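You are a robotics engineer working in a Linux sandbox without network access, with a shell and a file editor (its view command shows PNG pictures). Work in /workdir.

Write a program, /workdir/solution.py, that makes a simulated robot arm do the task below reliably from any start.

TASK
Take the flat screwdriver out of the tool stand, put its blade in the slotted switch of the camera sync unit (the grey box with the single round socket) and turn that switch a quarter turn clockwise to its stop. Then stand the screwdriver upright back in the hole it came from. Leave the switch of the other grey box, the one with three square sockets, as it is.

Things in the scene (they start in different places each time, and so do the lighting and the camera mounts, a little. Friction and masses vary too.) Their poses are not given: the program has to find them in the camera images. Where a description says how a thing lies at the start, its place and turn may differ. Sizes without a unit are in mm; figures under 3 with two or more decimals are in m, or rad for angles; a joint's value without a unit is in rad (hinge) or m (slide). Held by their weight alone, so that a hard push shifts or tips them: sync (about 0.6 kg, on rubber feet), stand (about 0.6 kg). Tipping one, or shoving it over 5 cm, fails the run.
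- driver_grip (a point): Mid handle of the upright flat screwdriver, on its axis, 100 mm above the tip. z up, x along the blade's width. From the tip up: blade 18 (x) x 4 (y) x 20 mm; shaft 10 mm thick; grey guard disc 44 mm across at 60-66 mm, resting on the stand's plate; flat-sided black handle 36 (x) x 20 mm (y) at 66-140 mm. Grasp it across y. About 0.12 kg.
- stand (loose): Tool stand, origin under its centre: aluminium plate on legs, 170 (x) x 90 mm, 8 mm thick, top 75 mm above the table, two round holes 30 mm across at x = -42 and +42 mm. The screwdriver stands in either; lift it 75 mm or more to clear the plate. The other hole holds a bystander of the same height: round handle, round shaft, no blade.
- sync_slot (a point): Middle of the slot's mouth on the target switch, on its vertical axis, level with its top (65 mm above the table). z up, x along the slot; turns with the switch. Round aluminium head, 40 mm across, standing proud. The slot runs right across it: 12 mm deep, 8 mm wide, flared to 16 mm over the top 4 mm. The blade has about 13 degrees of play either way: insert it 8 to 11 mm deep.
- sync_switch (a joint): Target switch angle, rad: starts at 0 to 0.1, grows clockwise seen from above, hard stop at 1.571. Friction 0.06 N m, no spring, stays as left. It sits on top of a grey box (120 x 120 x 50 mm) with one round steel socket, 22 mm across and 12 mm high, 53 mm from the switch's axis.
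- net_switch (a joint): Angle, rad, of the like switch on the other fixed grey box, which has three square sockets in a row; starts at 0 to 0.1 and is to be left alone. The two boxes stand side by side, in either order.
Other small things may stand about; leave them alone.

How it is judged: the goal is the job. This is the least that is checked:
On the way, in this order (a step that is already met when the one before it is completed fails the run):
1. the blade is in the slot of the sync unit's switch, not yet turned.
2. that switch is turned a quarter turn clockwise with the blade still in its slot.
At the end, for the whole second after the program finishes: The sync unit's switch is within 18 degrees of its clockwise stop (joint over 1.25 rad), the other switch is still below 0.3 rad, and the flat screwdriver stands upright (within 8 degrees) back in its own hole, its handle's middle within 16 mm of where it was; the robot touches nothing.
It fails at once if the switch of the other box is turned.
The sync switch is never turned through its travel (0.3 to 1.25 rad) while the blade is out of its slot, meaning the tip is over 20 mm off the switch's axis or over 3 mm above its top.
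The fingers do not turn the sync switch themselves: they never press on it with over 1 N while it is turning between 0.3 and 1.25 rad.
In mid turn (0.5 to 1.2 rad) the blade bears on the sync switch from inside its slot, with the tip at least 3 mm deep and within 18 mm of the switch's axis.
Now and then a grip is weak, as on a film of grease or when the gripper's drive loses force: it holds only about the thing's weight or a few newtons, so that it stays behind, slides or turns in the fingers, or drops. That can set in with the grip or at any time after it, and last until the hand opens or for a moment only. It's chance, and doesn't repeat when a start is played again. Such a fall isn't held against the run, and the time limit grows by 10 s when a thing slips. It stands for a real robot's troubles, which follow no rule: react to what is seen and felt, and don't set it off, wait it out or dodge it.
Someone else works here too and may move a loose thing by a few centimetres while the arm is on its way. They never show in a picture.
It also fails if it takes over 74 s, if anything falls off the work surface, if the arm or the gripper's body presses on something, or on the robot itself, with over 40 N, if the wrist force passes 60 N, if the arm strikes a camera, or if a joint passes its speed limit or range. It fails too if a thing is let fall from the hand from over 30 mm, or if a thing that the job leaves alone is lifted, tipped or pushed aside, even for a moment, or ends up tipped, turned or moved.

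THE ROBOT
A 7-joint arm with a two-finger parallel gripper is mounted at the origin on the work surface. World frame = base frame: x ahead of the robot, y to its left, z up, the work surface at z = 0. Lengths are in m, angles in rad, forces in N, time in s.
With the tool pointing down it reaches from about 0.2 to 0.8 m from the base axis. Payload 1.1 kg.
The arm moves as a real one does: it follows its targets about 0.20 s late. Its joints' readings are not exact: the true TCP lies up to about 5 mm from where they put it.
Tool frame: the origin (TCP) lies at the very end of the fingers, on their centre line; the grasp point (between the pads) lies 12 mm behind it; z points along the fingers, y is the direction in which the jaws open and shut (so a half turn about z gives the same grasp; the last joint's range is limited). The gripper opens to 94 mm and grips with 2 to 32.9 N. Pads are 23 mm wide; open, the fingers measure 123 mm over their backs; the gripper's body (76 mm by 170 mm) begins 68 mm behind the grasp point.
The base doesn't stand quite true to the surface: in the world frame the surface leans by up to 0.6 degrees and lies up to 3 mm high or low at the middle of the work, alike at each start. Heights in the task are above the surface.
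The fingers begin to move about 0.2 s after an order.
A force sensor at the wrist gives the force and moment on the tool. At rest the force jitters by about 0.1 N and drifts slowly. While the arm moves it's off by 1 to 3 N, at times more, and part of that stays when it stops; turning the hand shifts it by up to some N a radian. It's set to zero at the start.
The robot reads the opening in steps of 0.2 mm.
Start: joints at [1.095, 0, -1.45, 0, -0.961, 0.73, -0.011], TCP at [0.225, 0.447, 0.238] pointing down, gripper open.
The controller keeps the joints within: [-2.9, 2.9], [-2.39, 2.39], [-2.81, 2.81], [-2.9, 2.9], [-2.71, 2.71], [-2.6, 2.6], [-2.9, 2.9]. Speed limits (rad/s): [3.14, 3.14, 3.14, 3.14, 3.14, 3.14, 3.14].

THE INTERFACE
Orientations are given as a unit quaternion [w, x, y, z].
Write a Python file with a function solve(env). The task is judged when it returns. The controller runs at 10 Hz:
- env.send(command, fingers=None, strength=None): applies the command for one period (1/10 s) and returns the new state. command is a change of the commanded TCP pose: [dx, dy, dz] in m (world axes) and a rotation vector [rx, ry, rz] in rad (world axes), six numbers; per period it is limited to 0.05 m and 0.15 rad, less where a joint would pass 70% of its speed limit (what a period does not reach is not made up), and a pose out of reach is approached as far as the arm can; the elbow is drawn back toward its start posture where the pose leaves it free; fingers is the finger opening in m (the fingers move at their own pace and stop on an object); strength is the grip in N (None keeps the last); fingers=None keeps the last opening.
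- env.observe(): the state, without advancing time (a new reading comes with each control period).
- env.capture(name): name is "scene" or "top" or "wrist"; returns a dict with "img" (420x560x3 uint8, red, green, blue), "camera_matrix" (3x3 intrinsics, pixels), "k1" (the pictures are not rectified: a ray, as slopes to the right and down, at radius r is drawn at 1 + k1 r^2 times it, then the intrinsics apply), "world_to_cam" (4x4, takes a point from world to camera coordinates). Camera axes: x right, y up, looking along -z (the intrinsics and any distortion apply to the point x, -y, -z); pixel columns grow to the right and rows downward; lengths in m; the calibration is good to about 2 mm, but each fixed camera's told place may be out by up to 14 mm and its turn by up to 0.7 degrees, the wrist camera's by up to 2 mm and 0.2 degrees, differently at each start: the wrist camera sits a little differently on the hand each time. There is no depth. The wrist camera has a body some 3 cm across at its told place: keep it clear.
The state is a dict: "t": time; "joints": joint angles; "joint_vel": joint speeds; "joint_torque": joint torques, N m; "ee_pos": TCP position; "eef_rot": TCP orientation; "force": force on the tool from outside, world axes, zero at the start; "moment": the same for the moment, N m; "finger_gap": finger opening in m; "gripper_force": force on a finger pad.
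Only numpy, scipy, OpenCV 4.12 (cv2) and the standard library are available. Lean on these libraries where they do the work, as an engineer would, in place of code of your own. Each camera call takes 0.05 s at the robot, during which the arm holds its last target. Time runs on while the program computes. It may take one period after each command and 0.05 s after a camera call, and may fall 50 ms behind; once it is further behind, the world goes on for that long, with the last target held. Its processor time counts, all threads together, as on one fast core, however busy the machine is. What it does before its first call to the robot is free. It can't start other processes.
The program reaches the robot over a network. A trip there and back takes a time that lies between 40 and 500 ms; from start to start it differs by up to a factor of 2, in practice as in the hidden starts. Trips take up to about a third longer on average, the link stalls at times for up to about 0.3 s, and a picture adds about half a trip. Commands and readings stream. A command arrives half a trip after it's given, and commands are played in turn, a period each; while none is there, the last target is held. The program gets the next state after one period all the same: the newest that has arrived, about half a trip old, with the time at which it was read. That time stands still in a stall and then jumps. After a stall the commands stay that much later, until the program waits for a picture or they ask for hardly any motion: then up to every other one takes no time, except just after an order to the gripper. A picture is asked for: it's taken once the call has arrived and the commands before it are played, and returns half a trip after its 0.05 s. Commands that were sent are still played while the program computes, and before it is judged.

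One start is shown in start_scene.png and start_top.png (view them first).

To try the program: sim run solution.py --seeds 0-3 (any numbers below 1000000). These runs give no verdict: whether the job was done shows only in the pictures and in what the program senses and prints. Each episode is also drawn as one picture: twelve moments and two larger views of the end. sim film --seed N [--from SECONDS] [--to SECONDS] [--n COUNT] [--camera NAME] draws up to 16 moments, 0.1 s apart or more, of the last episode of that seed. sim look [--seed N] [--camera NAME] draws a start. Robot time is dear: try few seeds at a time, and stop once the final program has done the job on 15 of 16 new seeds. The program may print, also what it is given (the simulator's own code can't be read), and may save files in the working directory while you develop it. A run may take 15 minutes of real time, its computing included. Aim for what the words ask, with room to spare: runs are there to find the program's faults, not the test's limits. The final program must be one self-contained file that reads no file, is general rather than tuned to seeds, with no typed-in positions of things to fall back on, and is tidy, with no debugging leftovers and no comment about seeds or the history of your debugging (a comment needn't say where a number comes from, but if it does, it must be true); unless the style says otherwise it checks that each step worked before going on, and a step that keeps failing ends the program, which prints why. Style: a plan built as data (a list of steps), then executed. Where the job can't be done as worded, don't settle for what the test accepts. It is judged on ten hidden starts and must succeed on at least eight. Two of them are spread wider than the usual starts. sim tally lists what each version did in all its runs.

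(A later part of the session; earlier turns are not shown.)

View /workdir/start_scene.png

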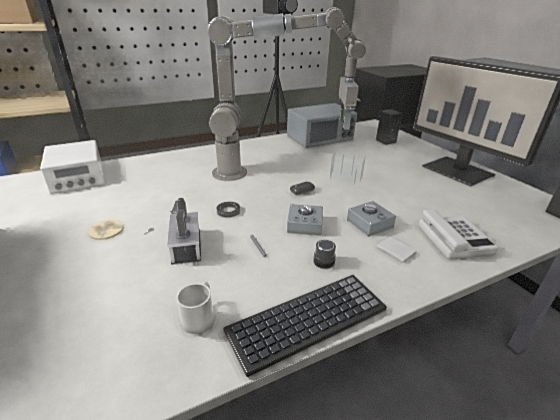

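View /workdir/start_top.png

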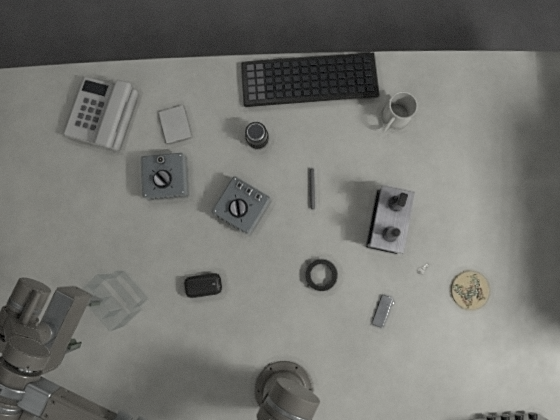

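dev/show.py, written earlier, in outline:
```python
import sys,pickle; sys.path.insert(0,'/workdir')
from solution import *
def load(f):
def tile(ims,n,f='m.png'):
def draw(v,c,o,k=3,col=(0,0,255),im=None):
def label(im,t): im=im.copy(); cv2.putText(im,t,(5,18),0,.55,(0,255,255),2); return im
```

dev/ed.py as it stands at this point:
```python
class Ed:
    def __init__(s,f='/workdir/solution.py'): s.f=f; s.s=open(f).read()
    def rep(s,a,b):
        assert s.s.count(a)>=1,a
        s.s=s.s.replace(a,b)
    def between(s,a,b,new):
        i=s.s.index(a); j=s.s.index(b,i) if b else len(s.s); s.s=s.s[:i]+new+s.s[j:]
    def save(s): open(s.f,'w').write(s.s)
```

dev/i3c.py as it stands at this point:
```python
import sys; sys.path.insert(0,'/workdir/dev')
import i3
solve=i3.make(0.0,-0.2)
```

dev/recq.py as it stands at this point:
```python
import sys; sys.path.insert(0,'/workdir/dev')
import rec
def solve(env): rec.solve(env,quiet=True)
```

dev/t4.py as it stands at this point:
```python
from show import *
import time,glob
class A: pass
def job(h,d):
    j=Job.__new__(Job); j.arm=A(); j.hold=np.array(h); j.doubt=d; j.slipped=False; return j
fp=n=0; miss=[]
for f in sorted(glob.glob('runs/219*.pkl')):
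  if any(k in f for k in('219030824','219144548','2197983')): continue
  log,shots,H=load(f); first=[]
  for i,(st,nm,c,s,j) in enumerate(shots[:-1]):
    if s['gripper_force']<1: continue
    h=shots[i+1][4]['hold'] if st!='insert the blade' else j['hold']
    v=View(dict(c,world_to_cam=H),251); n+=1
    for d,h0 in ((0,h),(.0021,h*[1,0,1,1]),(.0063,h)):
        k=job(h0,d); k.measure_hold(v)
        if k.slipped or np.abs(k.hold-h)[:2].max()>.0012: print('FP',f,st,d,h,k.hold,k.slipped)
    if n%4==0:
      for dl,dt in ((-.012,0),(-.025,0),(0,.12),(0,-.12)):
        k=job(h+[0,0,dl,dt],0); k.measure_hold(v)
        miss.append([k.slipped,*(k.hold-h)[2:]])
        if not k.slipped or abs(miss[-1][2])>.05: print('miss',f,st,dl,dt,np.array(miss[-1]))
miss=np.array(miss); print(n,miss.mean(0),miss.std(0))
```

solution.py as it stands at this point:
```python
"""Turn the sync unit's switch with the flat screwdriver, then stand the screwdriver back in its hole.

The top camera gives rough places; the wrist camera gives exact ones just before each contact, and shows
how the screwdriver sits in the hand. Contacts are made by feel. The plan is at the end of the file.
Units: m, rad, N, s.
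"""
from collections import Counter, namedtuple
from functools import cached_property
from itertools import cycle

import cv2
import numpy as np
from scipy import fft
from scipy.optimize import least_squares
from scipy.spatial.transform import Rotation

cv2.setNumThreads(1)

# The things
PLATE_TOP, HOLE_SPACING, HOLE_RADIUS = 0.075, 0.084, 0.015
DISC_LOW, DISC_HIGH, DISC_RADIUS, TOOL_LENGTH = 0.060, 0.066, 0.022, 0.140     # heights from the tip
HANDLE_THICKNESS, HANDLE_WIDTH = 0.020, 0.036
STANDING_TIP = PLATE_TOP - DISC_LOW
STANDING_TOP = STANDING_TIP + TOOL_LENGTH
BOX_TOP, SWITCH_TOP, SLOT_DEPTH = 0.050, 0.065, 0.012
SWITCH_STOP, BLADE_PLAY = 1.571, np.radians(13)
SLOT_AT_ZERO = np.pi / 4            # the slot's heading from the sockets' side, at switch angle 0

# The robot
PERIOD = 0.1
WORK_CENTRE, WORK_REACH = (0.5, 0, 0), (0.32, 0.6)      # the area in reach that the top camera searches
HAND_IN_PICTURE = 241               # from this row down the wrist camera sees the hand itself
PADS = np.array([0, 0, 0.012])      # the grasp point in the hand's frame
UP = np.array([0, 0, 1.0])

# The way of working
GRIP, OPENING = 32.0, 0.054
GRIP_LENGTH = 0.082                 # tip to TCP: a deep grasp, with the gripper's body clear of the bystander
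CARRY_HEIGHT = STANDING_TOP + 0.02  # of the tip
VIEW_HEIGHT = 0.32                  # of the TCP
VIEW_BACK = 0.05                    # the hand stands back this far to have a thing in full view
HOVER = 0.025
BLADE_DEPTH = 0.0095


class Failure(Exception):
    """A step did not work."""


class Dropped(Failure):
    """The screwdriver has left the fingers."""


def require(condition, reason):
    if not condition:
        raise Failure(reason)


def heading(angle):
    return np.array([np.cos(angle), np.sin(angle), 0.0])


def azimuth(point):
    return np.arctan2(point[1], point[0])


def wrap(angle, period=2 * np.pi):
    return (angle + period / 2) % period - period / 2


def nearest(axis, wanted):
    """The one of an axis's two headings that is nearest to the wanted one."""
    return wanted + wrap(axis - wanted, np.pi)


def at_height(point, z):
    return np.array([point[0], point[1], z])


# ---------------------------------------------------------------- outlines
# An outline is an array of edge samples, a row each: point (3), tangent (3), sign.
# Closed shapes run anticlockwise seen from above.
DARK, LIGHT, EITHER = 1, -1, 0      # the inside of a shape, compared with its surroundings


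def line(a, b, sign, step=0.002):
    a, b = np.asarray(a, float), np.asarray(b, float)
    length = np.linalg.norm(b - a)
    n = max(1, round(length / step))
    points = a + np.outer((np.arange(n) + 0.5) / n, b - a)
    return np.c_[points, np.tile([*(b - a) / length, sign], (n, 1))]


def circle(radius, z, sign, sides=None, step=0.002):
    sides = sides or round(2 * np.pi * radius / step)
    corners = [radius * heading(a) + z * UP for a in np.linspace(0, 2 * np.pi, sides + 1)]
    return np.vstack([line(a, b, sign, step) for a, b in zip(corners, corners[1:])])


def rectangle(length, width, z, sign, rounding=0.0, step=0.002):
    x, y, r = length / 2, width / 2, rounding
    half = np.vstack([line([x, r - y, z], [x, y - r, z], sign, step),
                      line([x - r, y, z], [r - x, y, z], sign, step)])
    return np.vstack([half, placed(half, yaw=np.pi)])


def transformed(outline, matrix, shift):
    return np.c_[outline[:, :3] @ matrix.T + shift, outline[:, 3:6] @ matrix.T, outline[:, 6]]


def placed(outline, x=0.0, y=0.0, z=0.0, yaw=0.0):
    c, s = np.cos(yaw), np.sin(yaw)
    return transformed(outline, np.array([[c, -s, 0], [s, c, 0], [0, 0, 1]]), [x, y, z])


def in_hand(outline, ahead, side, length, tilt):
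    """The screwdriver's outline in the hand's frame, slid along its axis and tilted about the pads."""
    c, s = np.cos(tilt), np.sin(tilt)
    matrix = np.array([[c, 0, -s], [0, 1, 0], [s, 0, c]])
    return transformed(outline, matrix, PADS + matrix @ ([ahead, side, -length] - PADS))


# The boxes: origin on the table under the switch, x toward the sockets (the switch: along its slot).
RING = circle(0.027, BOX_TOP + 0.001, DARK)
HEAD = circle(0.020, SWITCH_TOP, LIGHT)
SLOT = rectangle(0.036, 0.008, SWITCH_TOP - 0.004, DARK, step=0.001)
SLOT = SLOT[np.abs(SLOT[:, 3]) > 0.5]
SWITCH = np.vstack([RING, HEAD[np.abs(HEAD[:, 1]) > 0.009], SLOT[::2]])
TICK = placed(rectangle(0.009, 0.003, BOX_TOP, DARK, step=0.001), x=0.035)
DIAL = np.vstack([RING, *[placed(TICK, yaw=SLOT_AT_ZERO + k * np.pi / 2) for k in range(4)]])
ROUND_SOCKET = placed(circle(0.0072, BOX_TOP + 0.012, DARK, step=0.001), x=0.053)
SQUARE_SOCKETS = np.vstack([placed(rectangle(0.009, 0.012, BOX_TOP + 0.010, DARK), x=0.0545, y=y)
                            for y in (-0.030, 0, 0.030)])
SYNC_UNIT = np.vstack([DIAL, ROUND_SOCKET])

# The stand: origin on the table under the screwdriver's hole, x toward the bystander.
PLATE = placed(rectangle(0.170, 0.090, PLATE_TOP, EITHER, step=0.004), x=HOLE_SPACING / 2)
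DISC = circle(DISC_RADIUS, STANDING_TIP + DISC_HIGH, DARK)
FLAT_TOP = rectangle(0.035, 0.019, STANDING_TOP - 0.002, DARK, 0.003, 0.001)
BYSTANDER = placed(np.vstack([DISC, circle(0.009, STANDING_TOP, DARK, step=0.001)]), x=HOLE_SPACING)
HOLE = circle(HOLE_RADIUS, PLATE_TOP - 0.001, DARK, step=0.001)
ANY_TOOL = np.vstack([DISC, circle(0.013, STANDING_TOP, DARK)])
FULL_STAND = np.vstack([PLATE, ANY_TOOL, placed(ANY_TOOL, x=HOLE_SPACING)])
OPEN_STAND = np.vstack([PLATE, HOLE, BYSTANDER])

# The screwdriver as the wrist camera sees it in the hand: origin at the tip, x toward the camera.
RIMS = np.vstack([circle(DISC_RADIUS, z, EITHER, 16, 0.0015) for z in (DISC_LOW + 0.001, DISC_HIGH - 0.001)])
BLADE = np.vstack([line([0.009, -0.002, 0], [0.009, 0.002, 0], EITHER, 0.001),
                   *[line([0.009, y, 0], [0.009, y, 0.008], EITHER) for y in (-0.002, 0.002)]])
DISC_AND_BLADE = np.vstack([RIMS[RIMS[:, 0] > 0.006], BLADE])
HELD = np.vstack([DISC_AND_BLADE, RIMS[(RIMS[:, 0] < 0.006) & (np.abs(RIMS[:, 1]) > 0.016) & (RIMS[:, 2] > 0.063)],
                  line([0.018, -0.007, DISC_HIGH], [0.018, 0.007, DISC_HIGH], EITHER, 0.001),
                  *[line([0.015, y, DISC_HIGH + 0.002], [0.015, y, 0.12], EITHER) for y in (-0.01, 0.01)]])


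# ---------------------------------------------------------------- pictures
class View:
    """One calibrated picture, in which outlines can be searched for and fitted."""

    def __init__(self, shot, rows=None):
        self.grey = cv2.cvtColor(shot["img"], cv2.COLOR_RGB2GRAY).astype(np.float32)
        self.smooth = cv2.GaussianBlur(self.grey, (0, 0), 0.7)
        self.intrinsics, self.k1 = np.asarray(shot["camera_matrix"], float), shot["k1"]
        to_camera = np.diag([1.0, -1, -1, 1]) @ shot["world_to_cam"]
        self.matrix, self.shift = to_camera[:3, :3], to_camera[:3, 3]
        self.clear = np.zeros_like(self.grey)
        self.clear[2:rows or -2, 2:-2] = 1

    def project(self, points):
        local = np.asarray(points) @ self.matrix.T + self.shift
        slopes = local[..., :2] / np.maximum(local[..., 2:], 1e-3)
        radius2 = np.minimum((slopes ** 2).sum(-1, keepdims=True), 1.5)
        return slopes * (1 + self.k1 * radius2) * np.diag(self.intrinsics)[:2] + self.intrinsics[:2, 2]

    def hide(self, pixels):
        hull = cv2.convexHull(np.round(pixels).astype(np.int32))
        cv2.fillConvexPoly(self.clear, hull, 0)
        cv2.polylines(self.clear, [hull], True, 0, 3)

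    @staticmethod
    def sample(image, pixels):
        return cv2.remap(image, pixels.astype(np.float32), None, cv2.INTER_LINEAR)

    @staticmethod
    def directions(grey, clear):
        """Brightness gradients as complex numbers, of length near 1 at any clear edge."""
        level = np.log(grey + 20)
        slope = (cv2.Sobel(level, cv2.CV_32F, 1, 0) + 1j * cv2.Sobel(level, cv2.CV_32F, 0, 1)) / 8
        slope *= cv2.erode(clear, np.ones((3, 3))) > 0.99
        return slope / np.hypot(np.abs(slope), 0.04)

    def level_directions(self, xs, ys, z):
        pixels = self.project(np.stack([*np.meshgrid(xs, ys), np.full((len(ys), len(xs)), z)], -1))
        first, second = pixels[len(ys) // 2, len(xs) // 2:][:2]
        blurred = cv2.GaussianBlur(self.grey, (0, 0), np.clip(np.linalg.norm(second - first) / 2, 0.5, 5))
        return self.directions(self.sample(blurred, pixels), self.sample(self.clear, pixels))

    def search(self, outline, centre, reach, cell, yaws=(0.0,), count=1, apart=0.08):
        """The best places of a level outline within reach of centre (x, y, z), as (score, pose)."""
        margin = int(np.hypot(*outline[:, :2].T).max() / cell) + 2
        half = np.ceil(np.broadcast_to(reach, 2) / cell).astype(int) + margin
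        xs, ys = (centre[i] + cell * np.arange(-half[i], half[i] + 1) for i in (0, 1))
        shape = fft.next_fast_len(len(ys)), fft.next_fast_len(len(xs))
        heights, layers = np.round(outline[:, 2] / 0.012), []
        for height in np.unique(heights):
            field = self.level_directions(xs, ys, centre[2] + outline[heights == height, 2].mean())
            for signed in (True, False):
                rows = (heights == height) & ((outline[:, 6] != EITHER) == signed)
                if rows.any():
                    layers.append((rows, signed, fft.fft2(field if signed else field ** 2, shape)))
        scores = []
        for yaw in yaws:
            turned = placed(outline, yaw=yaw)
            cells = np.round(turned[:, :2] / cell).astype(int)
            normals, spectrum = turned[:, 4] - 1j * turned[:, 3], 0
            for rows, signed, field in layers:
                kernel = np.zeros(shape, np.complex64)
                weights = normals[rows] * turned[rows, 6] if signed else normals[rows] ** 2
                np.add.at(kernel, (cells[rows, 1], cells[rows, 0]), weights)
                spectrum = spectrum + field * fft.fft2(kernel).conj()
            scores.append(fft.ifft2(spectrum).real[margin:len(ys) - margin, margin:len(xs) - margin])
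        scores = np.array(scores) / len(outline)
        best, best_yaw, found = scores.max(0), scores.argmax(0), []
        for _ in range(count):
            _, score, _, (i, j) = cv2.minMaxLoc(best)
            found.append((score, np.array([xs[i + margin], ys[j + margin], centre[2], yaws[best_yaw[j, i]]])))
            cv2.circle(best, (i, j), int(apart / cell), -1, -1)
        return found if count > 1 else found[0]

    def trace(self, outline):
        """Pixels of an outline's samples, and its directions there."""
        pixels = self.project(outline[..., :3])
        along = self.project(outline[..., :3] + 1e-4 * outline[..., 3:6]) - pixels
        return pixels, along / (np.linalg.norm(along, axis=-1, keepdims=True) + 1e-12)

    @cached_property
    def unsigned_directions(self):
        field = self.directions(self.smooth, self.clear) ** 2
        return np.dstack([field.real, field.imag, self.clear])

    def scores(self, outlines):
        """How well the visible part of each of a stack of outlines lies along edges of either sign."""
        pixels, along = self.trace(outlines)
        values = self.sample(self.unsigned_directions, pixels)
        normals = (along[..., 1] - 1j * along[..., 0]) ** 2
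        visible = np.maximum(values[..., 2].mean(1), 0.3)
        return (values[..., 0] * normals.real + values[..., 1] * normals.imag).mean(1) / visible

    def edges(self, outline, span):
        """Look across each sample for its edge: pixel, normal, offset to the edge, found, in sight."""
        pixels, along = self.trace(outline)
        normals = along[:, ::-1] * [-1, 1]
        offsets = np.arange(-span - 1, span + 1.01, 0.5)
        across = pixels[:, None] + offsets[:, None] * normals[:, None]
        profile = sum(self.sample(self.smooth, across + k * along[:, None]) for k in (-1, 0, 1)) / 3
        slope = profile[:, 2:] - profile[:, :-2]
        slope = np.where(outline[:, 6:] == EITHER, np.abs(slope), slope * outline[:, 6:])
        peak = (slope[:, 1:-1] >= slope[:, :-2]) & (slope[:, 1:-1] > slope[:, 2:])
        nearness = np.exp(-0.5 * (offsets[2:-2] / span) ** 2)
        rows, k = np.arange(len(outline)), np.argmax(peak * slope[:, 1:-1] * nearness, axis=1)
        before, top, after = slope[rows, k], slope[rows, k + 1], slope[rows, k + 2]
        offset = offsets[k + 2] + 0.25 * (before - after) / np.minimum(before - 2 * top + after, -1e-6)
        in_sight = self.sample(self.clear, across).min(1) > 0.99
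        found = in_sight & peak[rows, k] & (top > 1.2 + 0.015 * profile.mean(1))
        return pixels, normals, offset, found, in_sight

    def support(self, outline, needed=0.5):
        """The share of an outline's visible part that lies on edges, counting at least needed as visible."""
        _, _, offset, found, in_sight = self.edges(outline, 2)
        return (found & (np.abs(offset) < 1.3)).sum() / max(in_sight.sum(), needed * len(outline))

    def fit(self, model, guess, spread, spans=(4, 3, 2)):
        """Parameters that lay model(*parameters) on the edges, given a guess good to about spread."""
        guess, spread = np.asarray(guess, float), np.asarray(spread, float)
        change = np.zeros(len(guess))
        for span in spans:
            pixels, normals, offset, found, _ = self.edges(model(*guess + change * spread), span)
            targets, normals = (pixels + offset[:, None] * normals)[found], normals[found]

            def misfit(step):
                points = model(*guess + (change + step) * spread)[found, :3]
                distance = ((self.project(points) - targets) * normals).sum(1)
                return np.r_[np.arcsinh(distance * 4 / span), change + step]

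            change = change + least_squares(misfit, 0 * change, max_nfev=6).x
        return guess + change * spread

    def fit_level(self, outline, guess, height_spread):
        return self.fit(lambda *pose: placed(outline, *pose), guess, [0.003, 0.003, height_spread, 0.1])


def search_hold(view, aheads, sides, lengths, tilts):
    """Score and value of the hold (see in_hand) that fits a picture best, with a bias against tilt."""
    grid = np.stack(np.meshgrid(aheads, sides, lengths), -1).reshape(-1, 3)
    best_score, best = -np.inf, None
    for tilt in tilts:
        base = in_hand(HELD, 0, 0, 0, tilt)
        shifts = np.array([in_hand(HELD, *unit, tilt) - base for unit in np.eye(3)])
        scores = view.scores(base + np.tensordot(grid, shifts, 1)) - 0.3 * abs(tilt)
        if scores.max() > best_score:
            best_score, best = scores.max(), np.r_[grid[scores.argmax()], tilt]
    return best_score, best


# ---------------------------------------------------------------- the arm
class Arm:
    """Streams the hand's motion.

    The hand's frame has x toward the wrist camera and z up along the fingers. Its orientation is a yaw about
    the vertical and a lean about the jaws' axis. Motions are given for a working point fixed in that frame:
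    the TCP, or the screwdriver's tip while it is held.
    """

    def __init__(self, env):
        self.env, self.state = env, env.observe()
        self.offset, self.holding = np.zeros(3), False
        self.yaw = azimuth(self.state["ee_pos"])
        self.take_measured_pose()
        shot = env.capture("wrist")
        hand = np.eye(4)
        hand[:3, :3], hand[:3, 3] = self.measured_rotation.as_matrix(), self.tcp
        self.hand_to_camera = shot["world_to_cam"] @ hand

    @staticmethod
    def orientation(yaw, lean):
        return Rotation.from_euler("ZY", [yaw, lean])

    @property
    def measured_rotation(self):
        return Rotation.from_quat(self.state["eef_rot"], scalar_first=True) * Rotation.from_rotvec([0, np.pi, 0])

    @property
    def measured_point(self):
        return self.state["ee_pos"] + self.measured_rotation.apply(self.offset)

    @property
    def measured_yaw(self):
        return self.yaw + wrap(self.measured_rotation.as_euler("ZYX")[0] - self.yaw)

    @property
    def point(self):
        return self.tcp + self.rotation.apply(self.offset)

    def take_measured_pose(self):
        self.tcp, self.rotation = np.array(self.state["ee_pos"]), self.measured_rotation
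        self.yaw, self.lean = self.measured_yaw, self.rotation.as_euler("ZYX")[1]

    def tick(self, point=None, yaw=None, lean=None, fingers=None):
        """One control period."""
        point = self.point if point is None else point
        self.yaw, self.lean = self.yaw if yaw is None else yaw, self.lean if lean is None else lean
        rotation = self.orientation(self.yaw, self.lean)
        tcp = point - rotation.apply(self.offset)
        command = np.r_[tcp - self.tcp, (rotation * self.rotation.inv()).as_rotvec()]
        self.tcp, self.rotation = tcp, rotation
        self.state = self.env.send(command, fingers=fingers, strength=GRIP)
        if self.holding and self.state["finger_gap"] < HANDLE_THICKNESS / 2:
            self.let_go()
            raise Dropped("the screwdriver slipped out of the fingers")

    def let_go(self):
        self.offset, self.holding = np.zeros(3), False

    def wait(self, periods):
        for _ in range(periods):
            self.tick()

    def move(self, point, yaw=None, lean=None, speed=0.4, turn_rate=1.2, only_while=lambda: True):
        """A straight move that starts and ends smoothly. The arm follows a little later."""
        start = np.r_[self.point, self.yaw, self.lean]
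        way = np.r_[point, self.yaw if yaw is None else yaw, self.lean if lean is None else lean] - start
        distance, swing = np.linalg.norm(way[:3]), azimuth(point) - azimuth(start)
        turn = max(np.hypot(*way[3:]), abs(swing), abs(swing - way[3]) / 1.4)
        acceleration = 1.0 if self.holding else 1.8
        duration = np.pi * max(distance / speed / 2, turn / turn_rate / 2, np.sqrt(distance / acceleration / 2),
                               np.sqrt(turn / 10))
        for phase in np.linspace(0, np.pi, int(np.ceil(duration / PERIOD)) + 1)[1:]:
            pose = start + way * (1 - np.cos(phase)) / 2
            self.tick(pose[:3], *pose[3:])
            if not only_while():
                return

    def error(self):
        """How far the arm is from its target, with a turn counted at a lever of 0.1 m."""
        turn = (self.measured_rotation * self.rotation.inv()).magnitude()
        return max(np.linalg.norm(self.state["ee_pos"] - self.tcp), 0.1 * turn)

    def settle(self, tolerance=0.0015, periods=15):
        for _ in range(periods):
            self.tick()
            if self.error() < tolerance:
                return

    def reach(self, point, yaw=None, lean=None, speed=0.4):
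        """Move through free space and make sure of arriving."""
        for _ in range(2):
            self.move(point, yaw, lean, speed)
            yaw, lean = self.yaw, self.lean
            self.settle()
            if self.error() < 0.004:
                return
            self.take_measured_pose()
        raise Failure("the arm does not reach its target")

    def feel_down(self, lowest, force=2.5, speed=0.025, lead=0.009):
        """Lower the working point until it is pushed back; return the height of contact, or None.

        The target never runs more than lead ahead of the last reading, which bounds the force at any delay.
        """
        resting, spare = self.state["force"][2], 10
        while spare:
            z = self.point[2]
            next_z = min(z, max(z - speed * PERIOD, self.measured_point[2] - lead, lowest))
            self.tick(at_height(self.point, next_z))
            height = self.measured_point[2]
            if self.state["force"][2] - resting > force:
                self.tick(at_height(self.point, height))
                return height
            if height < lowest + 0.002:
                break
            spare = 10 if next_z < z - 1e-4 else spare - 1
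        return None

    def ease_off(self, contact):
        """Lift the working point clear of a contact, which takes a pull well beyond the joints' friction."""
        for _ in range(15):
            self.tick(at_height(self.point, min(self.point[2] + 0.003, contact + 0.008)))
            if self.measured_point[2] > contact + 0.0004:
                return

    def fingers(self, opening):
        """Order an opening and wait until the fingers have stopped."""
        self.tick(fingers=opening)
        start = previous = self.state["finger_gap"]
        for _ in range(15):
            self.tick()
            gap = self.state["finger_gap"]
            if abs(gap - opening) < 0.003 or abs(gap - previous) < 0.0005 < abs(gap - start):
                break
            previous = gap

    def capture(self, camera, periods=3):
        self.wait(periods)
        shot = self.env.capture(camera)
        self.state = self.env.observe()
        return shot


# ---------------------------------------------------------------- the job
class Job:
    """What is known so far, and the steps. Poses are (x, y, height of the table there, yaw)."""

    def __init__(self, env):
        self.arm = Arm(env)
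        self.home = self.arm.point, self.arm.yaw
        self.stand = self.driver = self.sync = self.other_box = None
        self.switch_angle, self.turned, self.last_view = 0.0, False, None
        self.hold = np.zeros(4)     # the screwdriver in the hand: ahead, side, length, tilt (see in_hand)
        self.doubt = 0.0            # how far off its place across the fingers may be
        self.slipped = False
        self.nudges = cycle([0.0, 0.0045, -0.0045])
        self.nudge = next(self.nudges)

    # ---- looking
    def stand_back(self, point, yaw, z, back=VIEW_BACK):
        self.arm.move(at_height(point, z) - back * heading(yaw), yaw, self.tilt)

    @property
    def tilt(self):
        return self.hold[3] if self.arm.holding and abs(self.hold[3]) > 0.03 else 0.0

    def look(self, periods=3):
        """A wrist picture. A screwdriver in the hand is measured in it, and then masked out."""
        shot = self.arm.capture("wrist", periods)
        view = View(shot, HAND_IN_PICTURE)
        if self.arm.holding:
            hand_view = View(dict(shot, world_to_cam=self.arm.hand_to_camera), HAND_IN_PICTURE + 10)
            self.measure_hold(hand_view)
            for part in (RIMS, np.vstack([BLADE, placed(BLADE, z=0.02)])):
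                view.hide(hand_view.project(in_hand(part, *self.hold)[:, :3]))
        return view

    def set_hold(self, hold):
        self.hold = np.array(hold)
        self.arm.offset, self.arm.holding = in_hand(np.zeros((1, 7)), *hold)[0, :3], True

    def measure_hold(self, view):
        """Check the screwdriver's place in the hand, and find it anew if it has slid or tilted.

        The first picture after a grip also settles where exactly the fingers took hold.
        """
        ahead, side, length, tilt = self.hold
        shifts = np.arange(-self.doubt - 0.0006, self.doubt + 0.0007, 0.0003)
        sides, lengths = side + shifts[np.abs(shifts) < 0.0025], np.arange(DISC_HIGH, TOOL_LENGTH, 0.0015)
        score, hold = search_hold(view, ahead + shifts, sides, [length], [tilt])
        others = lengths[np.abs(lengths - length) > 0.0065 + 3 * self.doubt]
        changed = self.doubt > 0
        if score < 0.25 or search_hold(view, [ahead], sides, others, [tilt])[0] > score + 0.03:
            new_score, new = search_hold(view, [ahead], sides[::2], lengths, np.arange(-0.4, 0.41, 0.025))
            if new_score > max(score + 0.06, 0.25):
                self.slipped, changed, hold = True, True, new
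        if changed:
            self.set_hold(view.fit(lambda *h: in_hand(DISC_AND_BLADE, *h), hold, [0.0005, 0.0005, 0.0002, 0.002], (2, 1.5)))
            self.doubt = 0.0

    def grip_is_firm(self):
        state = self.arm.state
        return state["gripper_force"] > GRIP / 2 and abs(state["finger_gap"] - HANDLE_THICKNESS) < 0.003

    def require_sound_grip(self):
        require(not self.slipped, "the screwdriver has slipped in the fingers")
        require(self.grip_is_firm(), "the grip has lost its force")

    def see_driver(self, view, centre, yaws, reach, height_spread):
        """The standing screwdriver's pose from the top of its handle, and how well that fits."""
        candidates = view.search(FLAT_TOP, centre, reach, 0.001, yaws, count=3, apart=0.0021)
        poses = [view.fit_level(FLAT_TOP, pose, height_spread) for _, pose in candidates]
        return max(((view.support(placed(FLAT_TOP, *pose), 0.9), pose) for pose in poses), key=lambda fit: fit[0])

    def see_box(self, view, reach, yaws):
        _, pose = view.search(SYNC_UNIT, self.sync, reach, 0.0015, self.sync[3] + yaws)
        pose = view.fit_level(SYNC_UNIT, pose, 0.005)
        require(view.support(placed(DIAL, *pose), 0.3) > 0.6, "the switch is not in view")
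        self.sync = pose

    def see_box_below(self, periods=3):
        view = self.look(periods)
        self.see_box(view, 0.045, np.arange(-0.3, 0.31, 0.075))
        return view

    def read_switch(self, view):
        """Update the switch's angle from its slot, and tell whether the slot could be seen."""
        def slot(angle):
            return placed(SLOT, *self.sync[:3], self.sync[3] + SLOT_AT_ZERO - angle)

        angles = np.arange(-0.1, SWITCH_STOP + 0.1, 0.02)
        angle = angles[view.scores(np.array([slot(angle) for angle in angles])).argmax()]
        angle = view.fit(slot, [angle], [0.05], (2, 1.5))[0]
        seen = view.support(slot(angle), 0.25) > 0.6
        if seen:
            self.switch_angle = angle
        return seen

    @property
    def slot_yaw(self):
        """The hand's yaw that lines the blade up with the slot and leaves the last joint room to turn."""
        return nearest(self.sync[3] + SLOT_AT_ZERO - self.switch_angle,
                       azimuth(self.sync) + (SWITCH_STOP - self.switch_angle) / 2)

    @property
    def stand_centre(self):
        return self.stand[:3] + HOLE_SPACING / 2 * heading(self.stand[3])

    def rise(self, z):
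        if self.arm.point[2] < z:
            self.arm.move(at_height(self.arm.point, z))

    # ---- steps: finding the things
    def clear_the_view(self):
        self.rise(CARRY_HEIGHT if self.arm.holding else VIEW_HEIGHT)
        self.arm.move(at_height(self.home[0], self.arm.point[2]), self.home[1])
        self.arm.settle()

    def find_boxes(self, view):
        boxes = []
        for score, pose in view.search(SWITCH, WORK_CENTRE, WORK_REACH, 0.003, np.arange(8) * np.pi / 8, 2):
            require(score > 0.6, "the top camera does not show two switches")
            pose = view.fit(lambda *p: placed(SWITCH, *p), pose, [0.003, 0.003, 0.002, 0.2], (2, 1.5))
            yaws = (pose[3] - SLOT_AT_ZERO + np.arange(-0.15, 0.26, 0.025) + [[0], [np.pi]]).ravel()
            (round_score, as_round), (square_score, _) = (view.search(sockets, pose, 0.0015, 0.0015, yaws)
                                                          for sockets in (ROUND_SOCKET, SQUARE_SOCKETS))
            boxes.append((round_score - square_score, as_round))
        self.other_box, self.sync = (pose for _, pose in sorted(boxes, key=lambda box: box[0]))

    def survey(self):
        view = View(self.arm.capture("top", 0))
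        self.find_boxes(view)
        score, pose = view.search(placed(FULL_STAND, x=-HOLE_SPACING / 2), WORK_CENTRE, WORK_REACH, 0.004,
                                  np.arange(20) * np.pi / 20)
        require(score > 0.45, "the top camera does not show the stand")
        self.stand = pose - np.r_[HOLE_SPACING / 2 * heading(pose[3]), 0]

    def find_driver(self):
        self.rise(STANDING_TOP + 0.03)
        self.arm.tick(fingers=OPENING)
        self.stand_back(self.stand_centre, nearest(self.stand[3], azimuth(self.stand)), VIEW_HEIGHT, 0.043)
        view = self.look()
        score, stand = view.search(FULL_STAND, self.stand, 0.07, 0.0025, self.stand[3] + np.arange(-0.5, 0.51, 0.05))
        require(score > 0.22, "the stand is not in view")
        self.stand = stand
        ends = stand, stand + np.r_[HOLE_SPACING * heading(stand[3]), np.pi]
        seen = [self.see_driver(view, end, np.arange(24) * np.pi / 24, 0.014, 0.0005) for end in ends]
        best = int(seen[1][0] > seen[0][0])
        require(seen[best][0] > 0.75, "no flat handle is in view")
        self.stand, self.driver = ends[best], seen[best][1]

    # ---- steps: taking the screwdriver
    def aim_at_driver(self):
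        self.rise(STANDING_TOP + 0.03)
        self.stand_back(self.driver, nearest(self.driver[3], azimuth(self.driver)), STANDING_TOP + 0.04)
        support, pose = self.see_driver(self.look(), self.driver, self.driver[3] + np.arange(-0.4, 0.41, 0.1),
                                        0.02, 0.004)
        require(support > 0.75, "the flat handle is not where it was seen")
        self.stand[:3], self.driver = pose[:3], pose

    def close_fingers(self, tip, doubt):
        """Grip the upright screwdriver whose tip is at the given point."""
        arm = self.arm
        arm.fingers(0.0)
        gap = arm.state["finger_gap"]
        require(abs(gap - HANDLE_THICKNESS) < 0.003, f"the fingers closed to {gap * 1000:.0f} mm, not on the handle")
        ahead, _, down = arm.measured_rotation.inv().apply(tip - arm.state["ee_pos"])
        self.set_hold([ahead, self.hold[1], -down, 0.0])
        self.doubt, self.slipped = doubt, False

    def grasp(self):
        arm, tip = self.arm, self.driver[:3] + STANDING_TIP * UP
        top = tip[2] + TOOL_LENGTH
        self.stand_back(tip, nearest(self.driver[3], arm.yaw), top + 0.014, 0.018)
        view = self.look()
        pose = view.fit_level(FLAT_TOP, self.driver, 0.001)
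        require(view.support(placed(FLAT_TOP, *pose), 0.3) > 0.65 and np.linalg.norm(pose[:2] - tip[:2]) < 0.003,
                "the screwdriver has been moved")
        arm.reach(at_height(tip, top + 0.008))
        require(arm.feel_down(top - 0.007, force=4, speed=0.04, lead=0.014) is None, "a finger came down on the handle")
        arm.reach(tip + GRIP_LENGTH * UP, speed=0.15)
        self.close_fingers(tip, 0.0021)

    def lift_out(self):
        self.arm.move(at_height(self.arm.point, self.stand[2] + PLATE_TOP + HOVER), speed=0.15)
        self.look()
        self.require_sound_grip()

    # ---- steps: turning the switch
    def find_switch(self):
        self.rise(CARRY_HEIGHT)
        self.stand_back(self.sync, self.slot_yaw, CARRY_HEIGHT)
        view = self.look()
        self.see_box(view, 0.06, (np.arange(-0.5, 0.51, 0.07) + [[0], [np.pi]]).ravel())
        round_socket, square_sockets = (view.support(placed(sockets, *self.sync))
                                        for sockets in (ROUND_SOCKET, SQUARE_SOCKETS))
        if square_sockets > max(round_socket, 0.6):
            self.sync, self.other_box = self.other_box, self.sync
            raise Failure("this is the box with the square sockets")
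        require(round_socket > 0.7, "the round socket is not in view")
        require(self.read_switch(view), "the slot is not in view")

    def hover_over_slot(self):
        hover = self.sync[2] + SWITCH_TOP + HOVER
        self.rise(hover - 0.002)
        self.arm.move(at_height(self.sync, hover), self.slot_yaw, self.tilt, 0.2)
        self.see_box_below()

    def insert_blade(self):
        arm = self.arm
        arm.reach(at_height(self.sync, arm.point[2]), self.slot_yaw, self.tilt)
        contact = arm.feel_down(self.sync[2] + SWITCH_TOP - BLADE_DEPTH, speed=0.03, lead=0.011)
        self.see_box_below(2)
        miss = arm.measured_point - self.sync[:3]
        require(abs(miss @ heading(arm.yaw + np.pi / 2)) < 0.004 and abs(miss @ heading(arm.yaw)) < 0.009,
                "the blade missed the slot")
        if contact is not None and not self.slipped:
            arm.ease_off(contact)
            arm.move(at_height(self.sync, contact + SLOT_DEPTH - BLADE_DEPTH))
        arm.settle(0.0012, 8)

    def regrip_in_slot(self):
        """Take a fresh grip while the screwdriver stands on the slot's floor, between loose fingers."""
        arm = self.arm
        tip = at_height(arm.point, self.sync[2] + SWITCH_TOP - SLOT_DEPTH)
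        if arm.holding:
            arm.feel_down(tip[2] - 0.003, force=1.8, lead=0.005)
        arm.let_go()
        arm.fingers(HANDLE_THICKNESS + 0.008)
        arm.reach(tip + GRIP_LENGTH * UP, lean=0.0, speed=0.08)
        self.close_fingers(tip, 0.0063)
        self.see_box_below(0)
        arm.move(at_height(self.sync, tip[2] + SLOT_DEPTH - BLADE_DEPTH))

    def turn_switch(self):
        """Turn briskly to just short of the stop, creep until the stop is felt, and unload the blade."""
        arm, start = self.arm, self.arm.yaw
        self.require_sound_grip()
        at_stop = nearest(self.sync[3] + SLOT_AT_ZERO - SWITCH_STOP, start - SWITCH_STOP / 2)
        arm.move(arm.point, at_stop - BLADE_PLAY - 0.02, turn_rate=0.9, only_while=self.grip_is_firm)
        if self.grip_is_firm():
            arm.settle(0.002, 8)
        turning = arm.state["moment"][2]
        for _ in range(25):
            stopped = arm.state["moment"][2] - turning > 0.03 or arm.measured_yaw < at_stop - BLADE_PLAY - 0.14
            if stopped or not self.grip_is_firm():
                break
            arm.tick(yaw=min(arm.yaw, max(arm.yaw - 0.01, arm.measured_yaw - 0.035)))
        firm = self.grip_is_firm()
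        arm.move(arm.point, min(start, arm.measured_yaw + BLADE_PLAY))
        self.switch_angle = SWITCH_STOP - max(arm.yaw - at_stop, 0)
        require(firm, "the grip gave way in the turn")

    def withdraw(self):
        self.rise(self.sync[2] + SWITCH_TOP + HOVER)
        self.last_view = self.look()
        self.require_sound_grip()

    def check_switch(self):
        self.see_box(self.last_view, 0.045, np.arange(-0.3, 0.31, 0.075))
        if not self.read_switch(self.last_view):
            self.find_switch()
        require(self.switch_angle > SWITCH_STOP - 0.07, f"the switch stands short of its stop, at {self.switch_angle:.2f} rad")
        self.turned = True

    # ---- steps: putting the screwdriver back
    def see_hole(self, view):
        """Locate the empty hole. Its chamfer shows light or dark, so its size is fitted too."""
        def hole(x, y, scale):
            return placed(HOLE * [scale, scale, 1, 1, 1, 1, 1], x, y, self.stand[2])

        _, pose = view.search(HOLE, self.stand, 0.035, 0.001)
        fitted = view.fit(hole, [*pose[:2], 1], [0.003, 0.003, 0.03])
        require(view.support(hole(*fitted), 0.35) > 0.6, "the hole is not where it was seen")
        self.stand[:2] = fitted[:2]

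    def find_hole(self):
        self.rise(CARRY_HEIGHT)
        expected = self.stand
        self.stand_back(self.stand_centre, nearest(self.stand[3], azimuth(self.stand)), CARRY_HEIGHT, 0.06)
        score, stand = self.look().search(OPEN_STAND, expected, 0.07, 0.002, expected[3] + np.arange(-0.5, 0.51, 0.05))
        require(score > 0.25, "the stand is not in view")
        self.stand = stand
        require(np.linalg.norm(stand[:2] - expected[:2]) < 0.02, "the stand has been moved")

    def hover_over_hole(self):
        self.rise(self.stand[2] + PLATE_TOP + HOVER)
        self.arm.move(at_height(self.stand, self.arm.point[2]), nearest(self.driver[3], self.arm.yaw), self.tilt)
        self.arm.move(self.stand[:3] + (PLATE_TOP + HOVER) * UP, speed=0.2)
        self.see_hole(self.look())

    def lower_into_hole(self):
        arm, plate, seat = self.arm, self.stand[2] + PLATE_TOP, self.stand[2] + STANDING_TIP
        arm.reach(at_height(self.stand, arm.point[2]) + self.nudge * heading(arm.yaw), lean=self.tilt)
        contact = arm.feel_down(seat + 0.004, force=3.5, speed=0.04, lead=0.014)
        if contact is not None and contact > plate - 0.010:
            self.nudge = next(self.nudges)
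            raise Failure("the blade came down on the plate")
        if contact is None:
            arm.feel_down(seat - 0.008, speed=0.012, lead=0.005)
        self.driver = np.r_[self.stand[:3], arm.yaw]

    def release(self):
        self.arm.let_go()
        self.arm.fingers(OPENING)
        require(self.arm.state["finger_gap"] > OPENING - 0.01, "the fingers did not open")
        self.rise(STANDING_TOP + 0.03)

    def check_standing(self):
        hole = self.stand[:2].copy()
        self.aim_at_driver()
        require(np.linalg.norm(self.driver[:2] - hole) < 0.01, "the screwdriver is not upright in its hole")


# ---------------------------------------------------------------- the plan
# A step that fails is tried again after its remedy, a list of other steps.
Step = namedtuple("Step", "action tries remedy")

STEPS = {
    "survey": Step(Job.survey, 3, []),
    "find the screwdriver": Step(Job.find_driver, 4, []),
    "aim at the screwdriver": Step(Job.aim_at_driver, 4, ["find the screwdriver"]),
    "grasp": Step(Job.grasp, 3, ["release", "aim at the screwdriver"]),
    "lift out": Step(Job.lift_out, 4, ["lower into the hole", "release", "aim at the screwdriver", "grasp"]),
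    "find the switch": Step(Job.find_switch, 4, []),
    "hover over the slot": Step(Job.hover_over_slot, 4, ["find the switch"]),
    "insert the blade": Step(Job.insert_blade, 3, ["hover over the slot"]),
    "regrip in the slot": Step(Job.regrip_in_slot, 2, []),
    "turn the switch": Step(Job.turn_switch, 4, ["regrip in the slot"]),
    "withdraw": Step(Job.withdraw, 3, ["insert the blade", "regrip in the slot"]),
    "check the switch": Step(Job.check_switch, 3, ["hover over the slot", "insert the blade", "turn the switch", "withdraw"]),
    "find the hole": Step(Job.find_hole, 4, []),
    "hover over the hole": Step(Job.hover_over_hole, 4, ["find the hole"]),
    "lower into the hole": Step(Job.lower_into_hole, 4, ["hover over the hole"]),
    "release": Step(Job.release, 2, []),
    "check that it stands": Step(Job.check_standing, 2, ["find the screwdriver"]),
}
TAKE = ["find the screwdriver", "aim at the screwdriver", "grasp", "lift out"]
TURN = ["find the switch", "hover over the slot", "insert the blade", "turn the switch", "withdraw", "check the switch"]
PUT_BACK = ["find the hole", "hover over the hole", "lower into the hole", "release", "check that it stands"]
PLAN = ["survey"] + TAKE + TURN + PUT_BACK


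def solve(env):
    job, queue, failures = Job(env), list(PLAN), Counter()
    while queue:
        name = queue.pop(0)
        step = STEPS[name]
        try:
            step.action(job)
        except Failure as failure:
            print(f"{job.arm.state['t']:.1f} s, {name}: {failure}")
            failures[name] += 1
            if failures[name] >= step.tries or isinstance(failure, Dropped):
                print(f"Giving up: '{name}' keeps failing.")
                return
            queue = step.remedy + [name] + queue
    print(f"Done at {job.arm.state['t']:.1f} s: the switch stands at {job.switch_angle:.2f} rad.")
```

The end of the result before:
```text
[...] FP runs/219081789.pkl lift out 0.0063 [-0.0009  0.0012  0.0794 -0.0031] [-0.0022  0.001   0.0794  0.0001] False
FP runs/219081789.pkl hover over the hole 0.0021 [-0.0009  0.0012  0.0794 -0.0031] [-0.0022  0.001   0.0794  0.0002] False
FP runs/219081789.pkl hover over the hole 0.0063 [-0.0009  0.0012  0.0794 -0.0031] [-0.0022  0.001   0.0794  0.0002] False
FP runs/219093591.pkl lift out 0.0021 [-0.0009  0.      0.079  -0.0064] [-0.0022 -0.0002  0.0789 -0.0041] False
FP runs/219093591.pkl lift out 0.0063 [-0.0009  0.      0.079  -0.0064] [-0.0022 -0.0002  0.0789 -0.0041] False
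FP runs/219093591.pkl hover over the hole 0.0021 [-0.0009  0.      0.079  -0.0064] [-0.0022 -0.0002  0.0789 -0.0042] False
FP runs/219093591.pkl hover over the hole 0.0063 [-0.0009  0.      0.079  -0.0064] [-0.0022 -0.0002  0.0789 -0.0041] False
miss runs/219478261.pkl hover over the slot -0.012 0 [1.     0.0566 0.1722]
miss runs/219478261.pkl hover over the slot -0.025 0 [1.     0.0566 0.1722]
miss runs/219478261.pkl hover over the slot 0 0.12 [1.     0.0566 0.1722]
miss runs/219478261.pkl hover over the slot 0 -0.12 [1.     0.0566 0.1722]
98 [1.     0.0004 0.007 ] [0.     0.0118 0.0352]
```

```bash
cd /workdir/dev; python3 - <<'E'
from show import *
import glob
D=[]
for f in sorted(glob.glob('runs/219*.pkl')):
  log,shots,H=load(f)
  if any(k in f for k in('219030824','219144548','2197983')): continue
  for i,(st,nm,c,s,j) in enumerate(shots[:-1]):
    if s['gripper_force']>1: D.append((View(dict(c,world_to_cam=H),251),shots[i+1][4]['hold'] if st!='insert the blade' else j['hold']))
for x in np.arange(.015,.0191,.0005):
    M=line([x,-.006,DISC_HIGH],[x,.006,DISC_HIGH],0,.001); print('x',round(x,4),np.mean([v.scores(in_hand(M,*h)[None])[0] for v,h in D]).round(2),end='; ')
print()
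for sg in (-1,1):
 for x in (.012,.015,.018):
  for y in np.arange(.007,.0116,.0005):
    M=line([x,sg*y,.068],[x,sg*y,.12],0); print(round(y*sg,4),np.mean([v.scores(in_hand(M,*h)[None])[0] for v,h in D]).round(2),end='; ')
  print(x)
for z in np.arange(.059,.0681,.001):
    M=circle(.022,z,0,16,.0015); M=M[M[:,0]>.006]; print(round(z,3),np.mean([v.scores(in_hand(M,*h)[None])[0] for v,h in D]).round(2),end='; ')
E
```

```text
x 0.015 0.21; x 0.0155 0.2; x 0.016 0.17; x 0.0165 0.49; x 0.017 0.63; x 0.0175 0.26; x 0.018 0.13; x 0.0185 0.1; x 0.019 0.09; 
-0.007 -0.0; -0.0075 0.01; -0.008 0.03; -0.0085 0.04; -0.009 0.04; -0.0095 0.04; -0.01 0.02; -0.0105 0.02; -0.011 0.02; -0.0115 0.0; 0.012
-0.007 0.01; -0.0075 0.06; -0.008 0.12; -0.0085 0.13; -0.009 0.07; -0.0095 0.05; -0.01 0.08; -0.0105 0.02; -0.011 -0.02; -0.0115 -0.02; 0.015
-0.007 0.23; -0.0075 0.24; -0.008 0.13; -0.0085 0.11; -0.009 0.1; -0.0095 0.02; -0.01 -0.02; -0.0105 -0.02; -0.011 -0.02; -0.0115 -0.04; 0.018
0.007 -0.01; 0.0075 0.01; 0.008 0.01; 0.0085 -0.0; 0.009 -0.0; 0.0095 0.02; 0.01 0.02; 0.0105 0.03; 0.011 0.01; 0.0115 -0.01; 0.012
0.007 -0.03; 0.0075 -0.0; 0.008 0.01; 0.0085 -0.01; 0.009 -0.02; 0.0095 0.02; 0.01 0.03; 0.0105 0.02; 0.011 -0.02; 0.0115 -0.03; 0.015
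0.007 -0.1; 0.0075 -0.06; 0.008 -0.04; 0.0085 -0.05; 0.009 -0.04; 0.0095 -0.02; 0.01 -0.03; 0.0105 -0.05; 0.011 -0.09; 0.0115 -0.09; 0.018
0.059 0.18; 0.06 0.41; 0.061 0.54; 0.062 0.6; 0.063 0.64; 0.064 0.7; 0.065 0.72; 0.066 0.66; 0.067 0.46; 0.068 0.25;
```

```bash
cd /workdir/dev; python3 - <<'E'
from ed import *
e=Ed()
e.between('DISC_AND_BLADE = ','\n\n# ---------------------------------------------------------------- pictures','''FLANKS = (np.abs(RIMS[:, 1]) > 0.016) & (RIMS[:, 2] > DISC_HIGH - 0.002)
HANDLE_FOOT = line([0.0168, -0.007, DISC_HIGH], [0.0168, 0.007, DISC_HIGH], EITHER, 0.0007)
HELD = np.vstack([RIMS[(RIMS[:, 0] > 0.006) | FLANKS], BLADE, HANDLE_FOOT])
''')
e.rep('in_hand(DISC_AND_BLADE, *h)','in_hand(HELD, *h)')
e.between('    def hide(self','    @staticmethod\n    def sample','''    def hide(self, pixels, inside=True):
        """Disregard the rim of a convex shape, and its inside too unless told not to."""
        hull = cv2.convexHull(np.round(pixels).astype(np.int32))
        cv2.polylines(self.clear, [hull], True, 0, 3)
        if inside:
            cv2.fillConvexPoly(self.clear, hull, 0)

''')
e.rep('''            self.measure_hold(hand_view)
''','''            hand_view.hide(view.project(placed(RING, *self.sync)[:, :3]), inside=False)     # it resembles the disc
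            self.measure_hold(hand_view)
''')
e.save()
E
sed -i "s/v=View(dict(c,world_to_cam=H),251); n+=1/v=View(dict(c,world_to_cam=H),251); n+=1; v.hide(View(c).project(placed(RING,*j['sync'])[:,:3]),False)/" t4.py; python3 t4.py; cd ..; sim run dev/i3c.py --seeds 20 | cut -c1-105
```

```text
98 [ 1.      0.0009 -0.0163] [0.     0.0018 0.0199]
seed 20: ran (29.48 s, 0.24 s of it while the program computed)
  peaks (forces smoothed over 0.04 s; joint_speed as a share of its limit): {'wrist_N': 18.41, 'joint_spe
  printed:
    true length 0.0830335369634839 tilt -0.2 t 16.1167
    23.8 s, turn the switch: the screwdriver has slipped in the fingers
    26.8 s, regrip in the slot: the fingers closed to 0 mm, not on the handle
    28.1 s, regrip in the slot: the fingers closed to 0 mm, not on the handle
    Giving up: 'regrip in the slot' keeps failing.
    /workdir/dev/runs/220207788.pkl
      0.4 survey                   hold [0. 0. 0. 0.] ang 0.000 stand [ 0.4999 -0.197   0.      2.8274] d
      3.7 find the screwdriver     hold [0. 0. 0. 0.] ang 0.000 stand [ 0.424  -0.1596  0.      5.919 ] d
      5.0 aim at the screwdriver   hold [0. 0. 0. 0.] ang 0.000 stand [ 0.4242 -0.16    0.006   5.919 ] d
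      9.4 grasp                    hold [-0.0006  0.      0.083   0.    ] ang 0.000 stand [ 0.4242 -0.16 
     16.1 lift out                 hold [-0.0006 -0.0002  0.083  -0.0025] ang 0.000 stand [ 0.4242 -0.16 
     19.3 find the switch          hold [-0.001   0.0007  0.069  -0.0775] ang 0.066 stand [ 0.4242 -0.16 
     20.9 hover over the slot      hold [-0.001   0.0007  0.069  -0.0775] ang 0.066 stand [ 0.4242 -0.16 
     23.8 insert the blade         hold [-0.001   0.0007  0.069  -0.0775] ang 0.066 stand [ 0.4242 -0.16 
     23.8 turn the switch          hold [-0.001   0.0007  0.069  -0.0775] ang 0.066 stand [ 0.4242 -0.16 
     26.8 regrip in the slot       hold [-0.001   0.0007  0.069  -0.0775] ang 0.066 stand [ 0.4242 -0.16 
     28.1 regrip in the slot       hold [-0.001   0.0007  0.069  -0.0775] ang 0.066 stand [ 0.4242 -0.16 
seed 20 drawn, picture: /workdir/pics/film_28_20.png
1 run
```

```bash
cd /workdir/dev; python3 - <<'E'
from ed import *
e=Ed()
e.rep('''def search_hold(view, aheads, sides, lengths, tilts):
    """Score and value of the hold (see in_hand) that fits a picture best, with a bias against tilt."""
    grid = np.stack(np.meshgrid(aheads, sides, lengths), -1).reshape(-1, 3)
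''','''def search_hold(view, aheads, sides, lengths, tilts):
    """Score and value of the hold (see in_hand) that fits a picture best.

    Tilting and sliding upward count against a hold, since gravity does neither.
    """
    grid = np.stack(np.meshgrid(aheads, sides, lengths), -1).reshape(-1, 3)
    upward = 0.12 * (grid[:, 2] < GRIP_LENGTH - 0.003)
''')
e.rep('- 0.3 * abs(tilt)','- 0.15 * abs(tilt) - upward')
e.save()
E
python3 - <<'E'
from show import *
class A: pass
for f in ('220207788','219798302'):
  log,shots,H=load(f)
  for st,n,c,s,j in shots[6:9]:
    k=Job.__new__(Job); k.arm=A(); k.hold=shots[6][4]['hold']; k.doubt=0; k.slipped=False
    v=View(dict(c,world_to_cam=H),251); v.hide(View(c).project(placed(RING,*j['sync'])[:,:3]),False); k.measure_hold(v); print(st,k.hold)
E
cd ..; sim run dev/recq.py --seeds 21-36 | grep -v drawn | cut -c1-260 | sed 's/peaks (forces.*limit)//; /printed:/d'
```

```text
find the switch [-0.0006 -0.001   0.105  -0.2473]
hover over the slot [-0.0002 -0.001   0.1155 -0.2749]
insert the blade [-0.0004 -0.0003  0.0855 -0.2502]
find the switch [-0.0007 -0.0009  0.105  -0.2473]
hover over the slot [-0.0006 -0.0001  0.0831 -0.0029]
insert the blade [-0.0006  0.0007  0.0855 -0.1739]
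seed 21: ran (42.28 s, 0.66 s of it while the program computed)
  : {'wrist_N': 10.16, 'joint_speed': 0.52}
    Done at 40.8 s: the switch stands at 1.56 rad.
    /workdir/dev/runs/220313987.pkl
seed 22: ran (41.73 s, 0.58 s of it while the program computed)
  : {'wrist_N': 9.77, 'joint_speed': 0.34}
    Done at 40.3 s: the switch stands at 1.56 rad.
    /workdir/dev/runs/220315289.pkl
seed 23: ran (39.87 s, 0.59 s of it while the program computed)
  : {'wrist_N': 7.61, 'joint_speed': 0.4}; upsets: ['sync was moved 27 mm at 14.4 s']
    Done at 38.5 s: the switch stands at 1.56 rad.
    /workdir/dev/runs/220313966.pkl
seed 24: ran (37.18 s, 0.57 s of it while the program computed)
  : {'wrist_N': 11.59, 'joint_speed': 0.55}; upsets: ['sync was moved 35 mm at 13.5 s']
    Done at 35.8 s: the switch stands at 1.57 rad.
    /workdir/dev/runs/220308865.pkl
seed 25: ran (35.85 s, 0.48 s of it while the program computed)
  : {'wrist_N': 11.47, 'joint_speed': 0.48}
    Done at 34.4 s: the switch stands at 1.57 rad.
    /workdir/dev/runs/220372307.pkl
seed 26: ran (38.03 s, 0.52 s of it while the program computed)
  : {'wrist_N': 12.56, 'joint_speed': 0.53}
    Done at 36.7 s: the switch stands at 1.57 rad.
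    /workdir/dev/runs/220387478.pkl
seed 27: ran (39.93 s, 0.66 s of it while the program computed)
  : {'wrist_N': 11.74, 'joint_speed': 0.56}; upsets: ['sync was moved 32 mm at 14.7 s']
    Done at 38.5 s: the switch stands at 1.56 rad.
    /workdir/dev/runs/220380816.pkl
seed 28: ran (36.92 s, 0.4 s of it while the program computed)
  : {'wrist_N': 9.48, 'joint_speed': 0.46}
    Done at 35.5 s: the switch stands at 1.57 rad.
    /workdir/dev/runs/220384763.pkl
seed 29: ran (38.2 s, 0.51 s of it while the program computed)
  : {'wrist_N': 9.21, 'joint_speed': 0.47}
    Done at 36.9 s: the switch stands at 1.57 rad.
    /workdir/dev/runs/220437278.pkl
seed 30: ran (38.55 s, 0.63 s of it while the program computed)
  : {'wrist_N': 10.09, 'joint_speed': 0.53}
    Done at 37.1 s: the switch stands at 1.57 rad.
    /workdir/dev/runs/220447132.pkl
seed 31: ran (38.92 s, 0.65 s of it while the program computed)
  : {'wrist_N': 9.72, 'joint_speed': 0.38}; upsets: ['sync was moved 18 mm at 15.0 s']
    Done at 37.6 s: the switch stands at 1.57 rad.
    /workdir/dev/runs/220449149.pkl
seed 32: ran (36.72 s, 0.54 s of it while the program computed)
  : {'wrist_N': 11.09, 'joint_speed': 0.46}
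    Done at 35.4 s: the switch stands at 1.56 rad.
    /workdir/dev/runs/220450752.pkl
seed 33: ran (38.58 s, 0.73 s of it while the program computed)
  : {'wrist_N': 10.31, 'joint_speed': 0.48}; upsets: ['sync was moved 18 mm at 15.7 s']
    Done at 37.2 s: the switch stands at 1.56 rad.
    /workdir/dev/runs/220501735.pkl
seed 34: ran (35.63 s, 0.7 s of it while the program computed)
  : {'wrist_N': 15.09, 'joint_speed': 0.52}
    Done at 34.2 s: the switch stands at 1.57 rad.
    /workdir/dev/runs/220505940.pkl
seed 35: ran (39.1 s, 0.46 s of it while the program computed)
  : {'wrist_N': 10.14, 'joint_speed': 0.46}; upsets: ['sync was moved 22 mm at 2.5 s']
    Done at 37.7 s: the switch stands at 1.57 rad.
    /workdir/dev/runs/220514731.pkl
seed 36: ran (39.16 s, 0.41 s of it while the program computed)
  : {'wrist_N': 9.15, 'joint_speed': 0.49}
    Done at 37.8 s: the switch stands at 1.57 rad.
    /workdir/dev/runs/220515494.pkl
16 run
```

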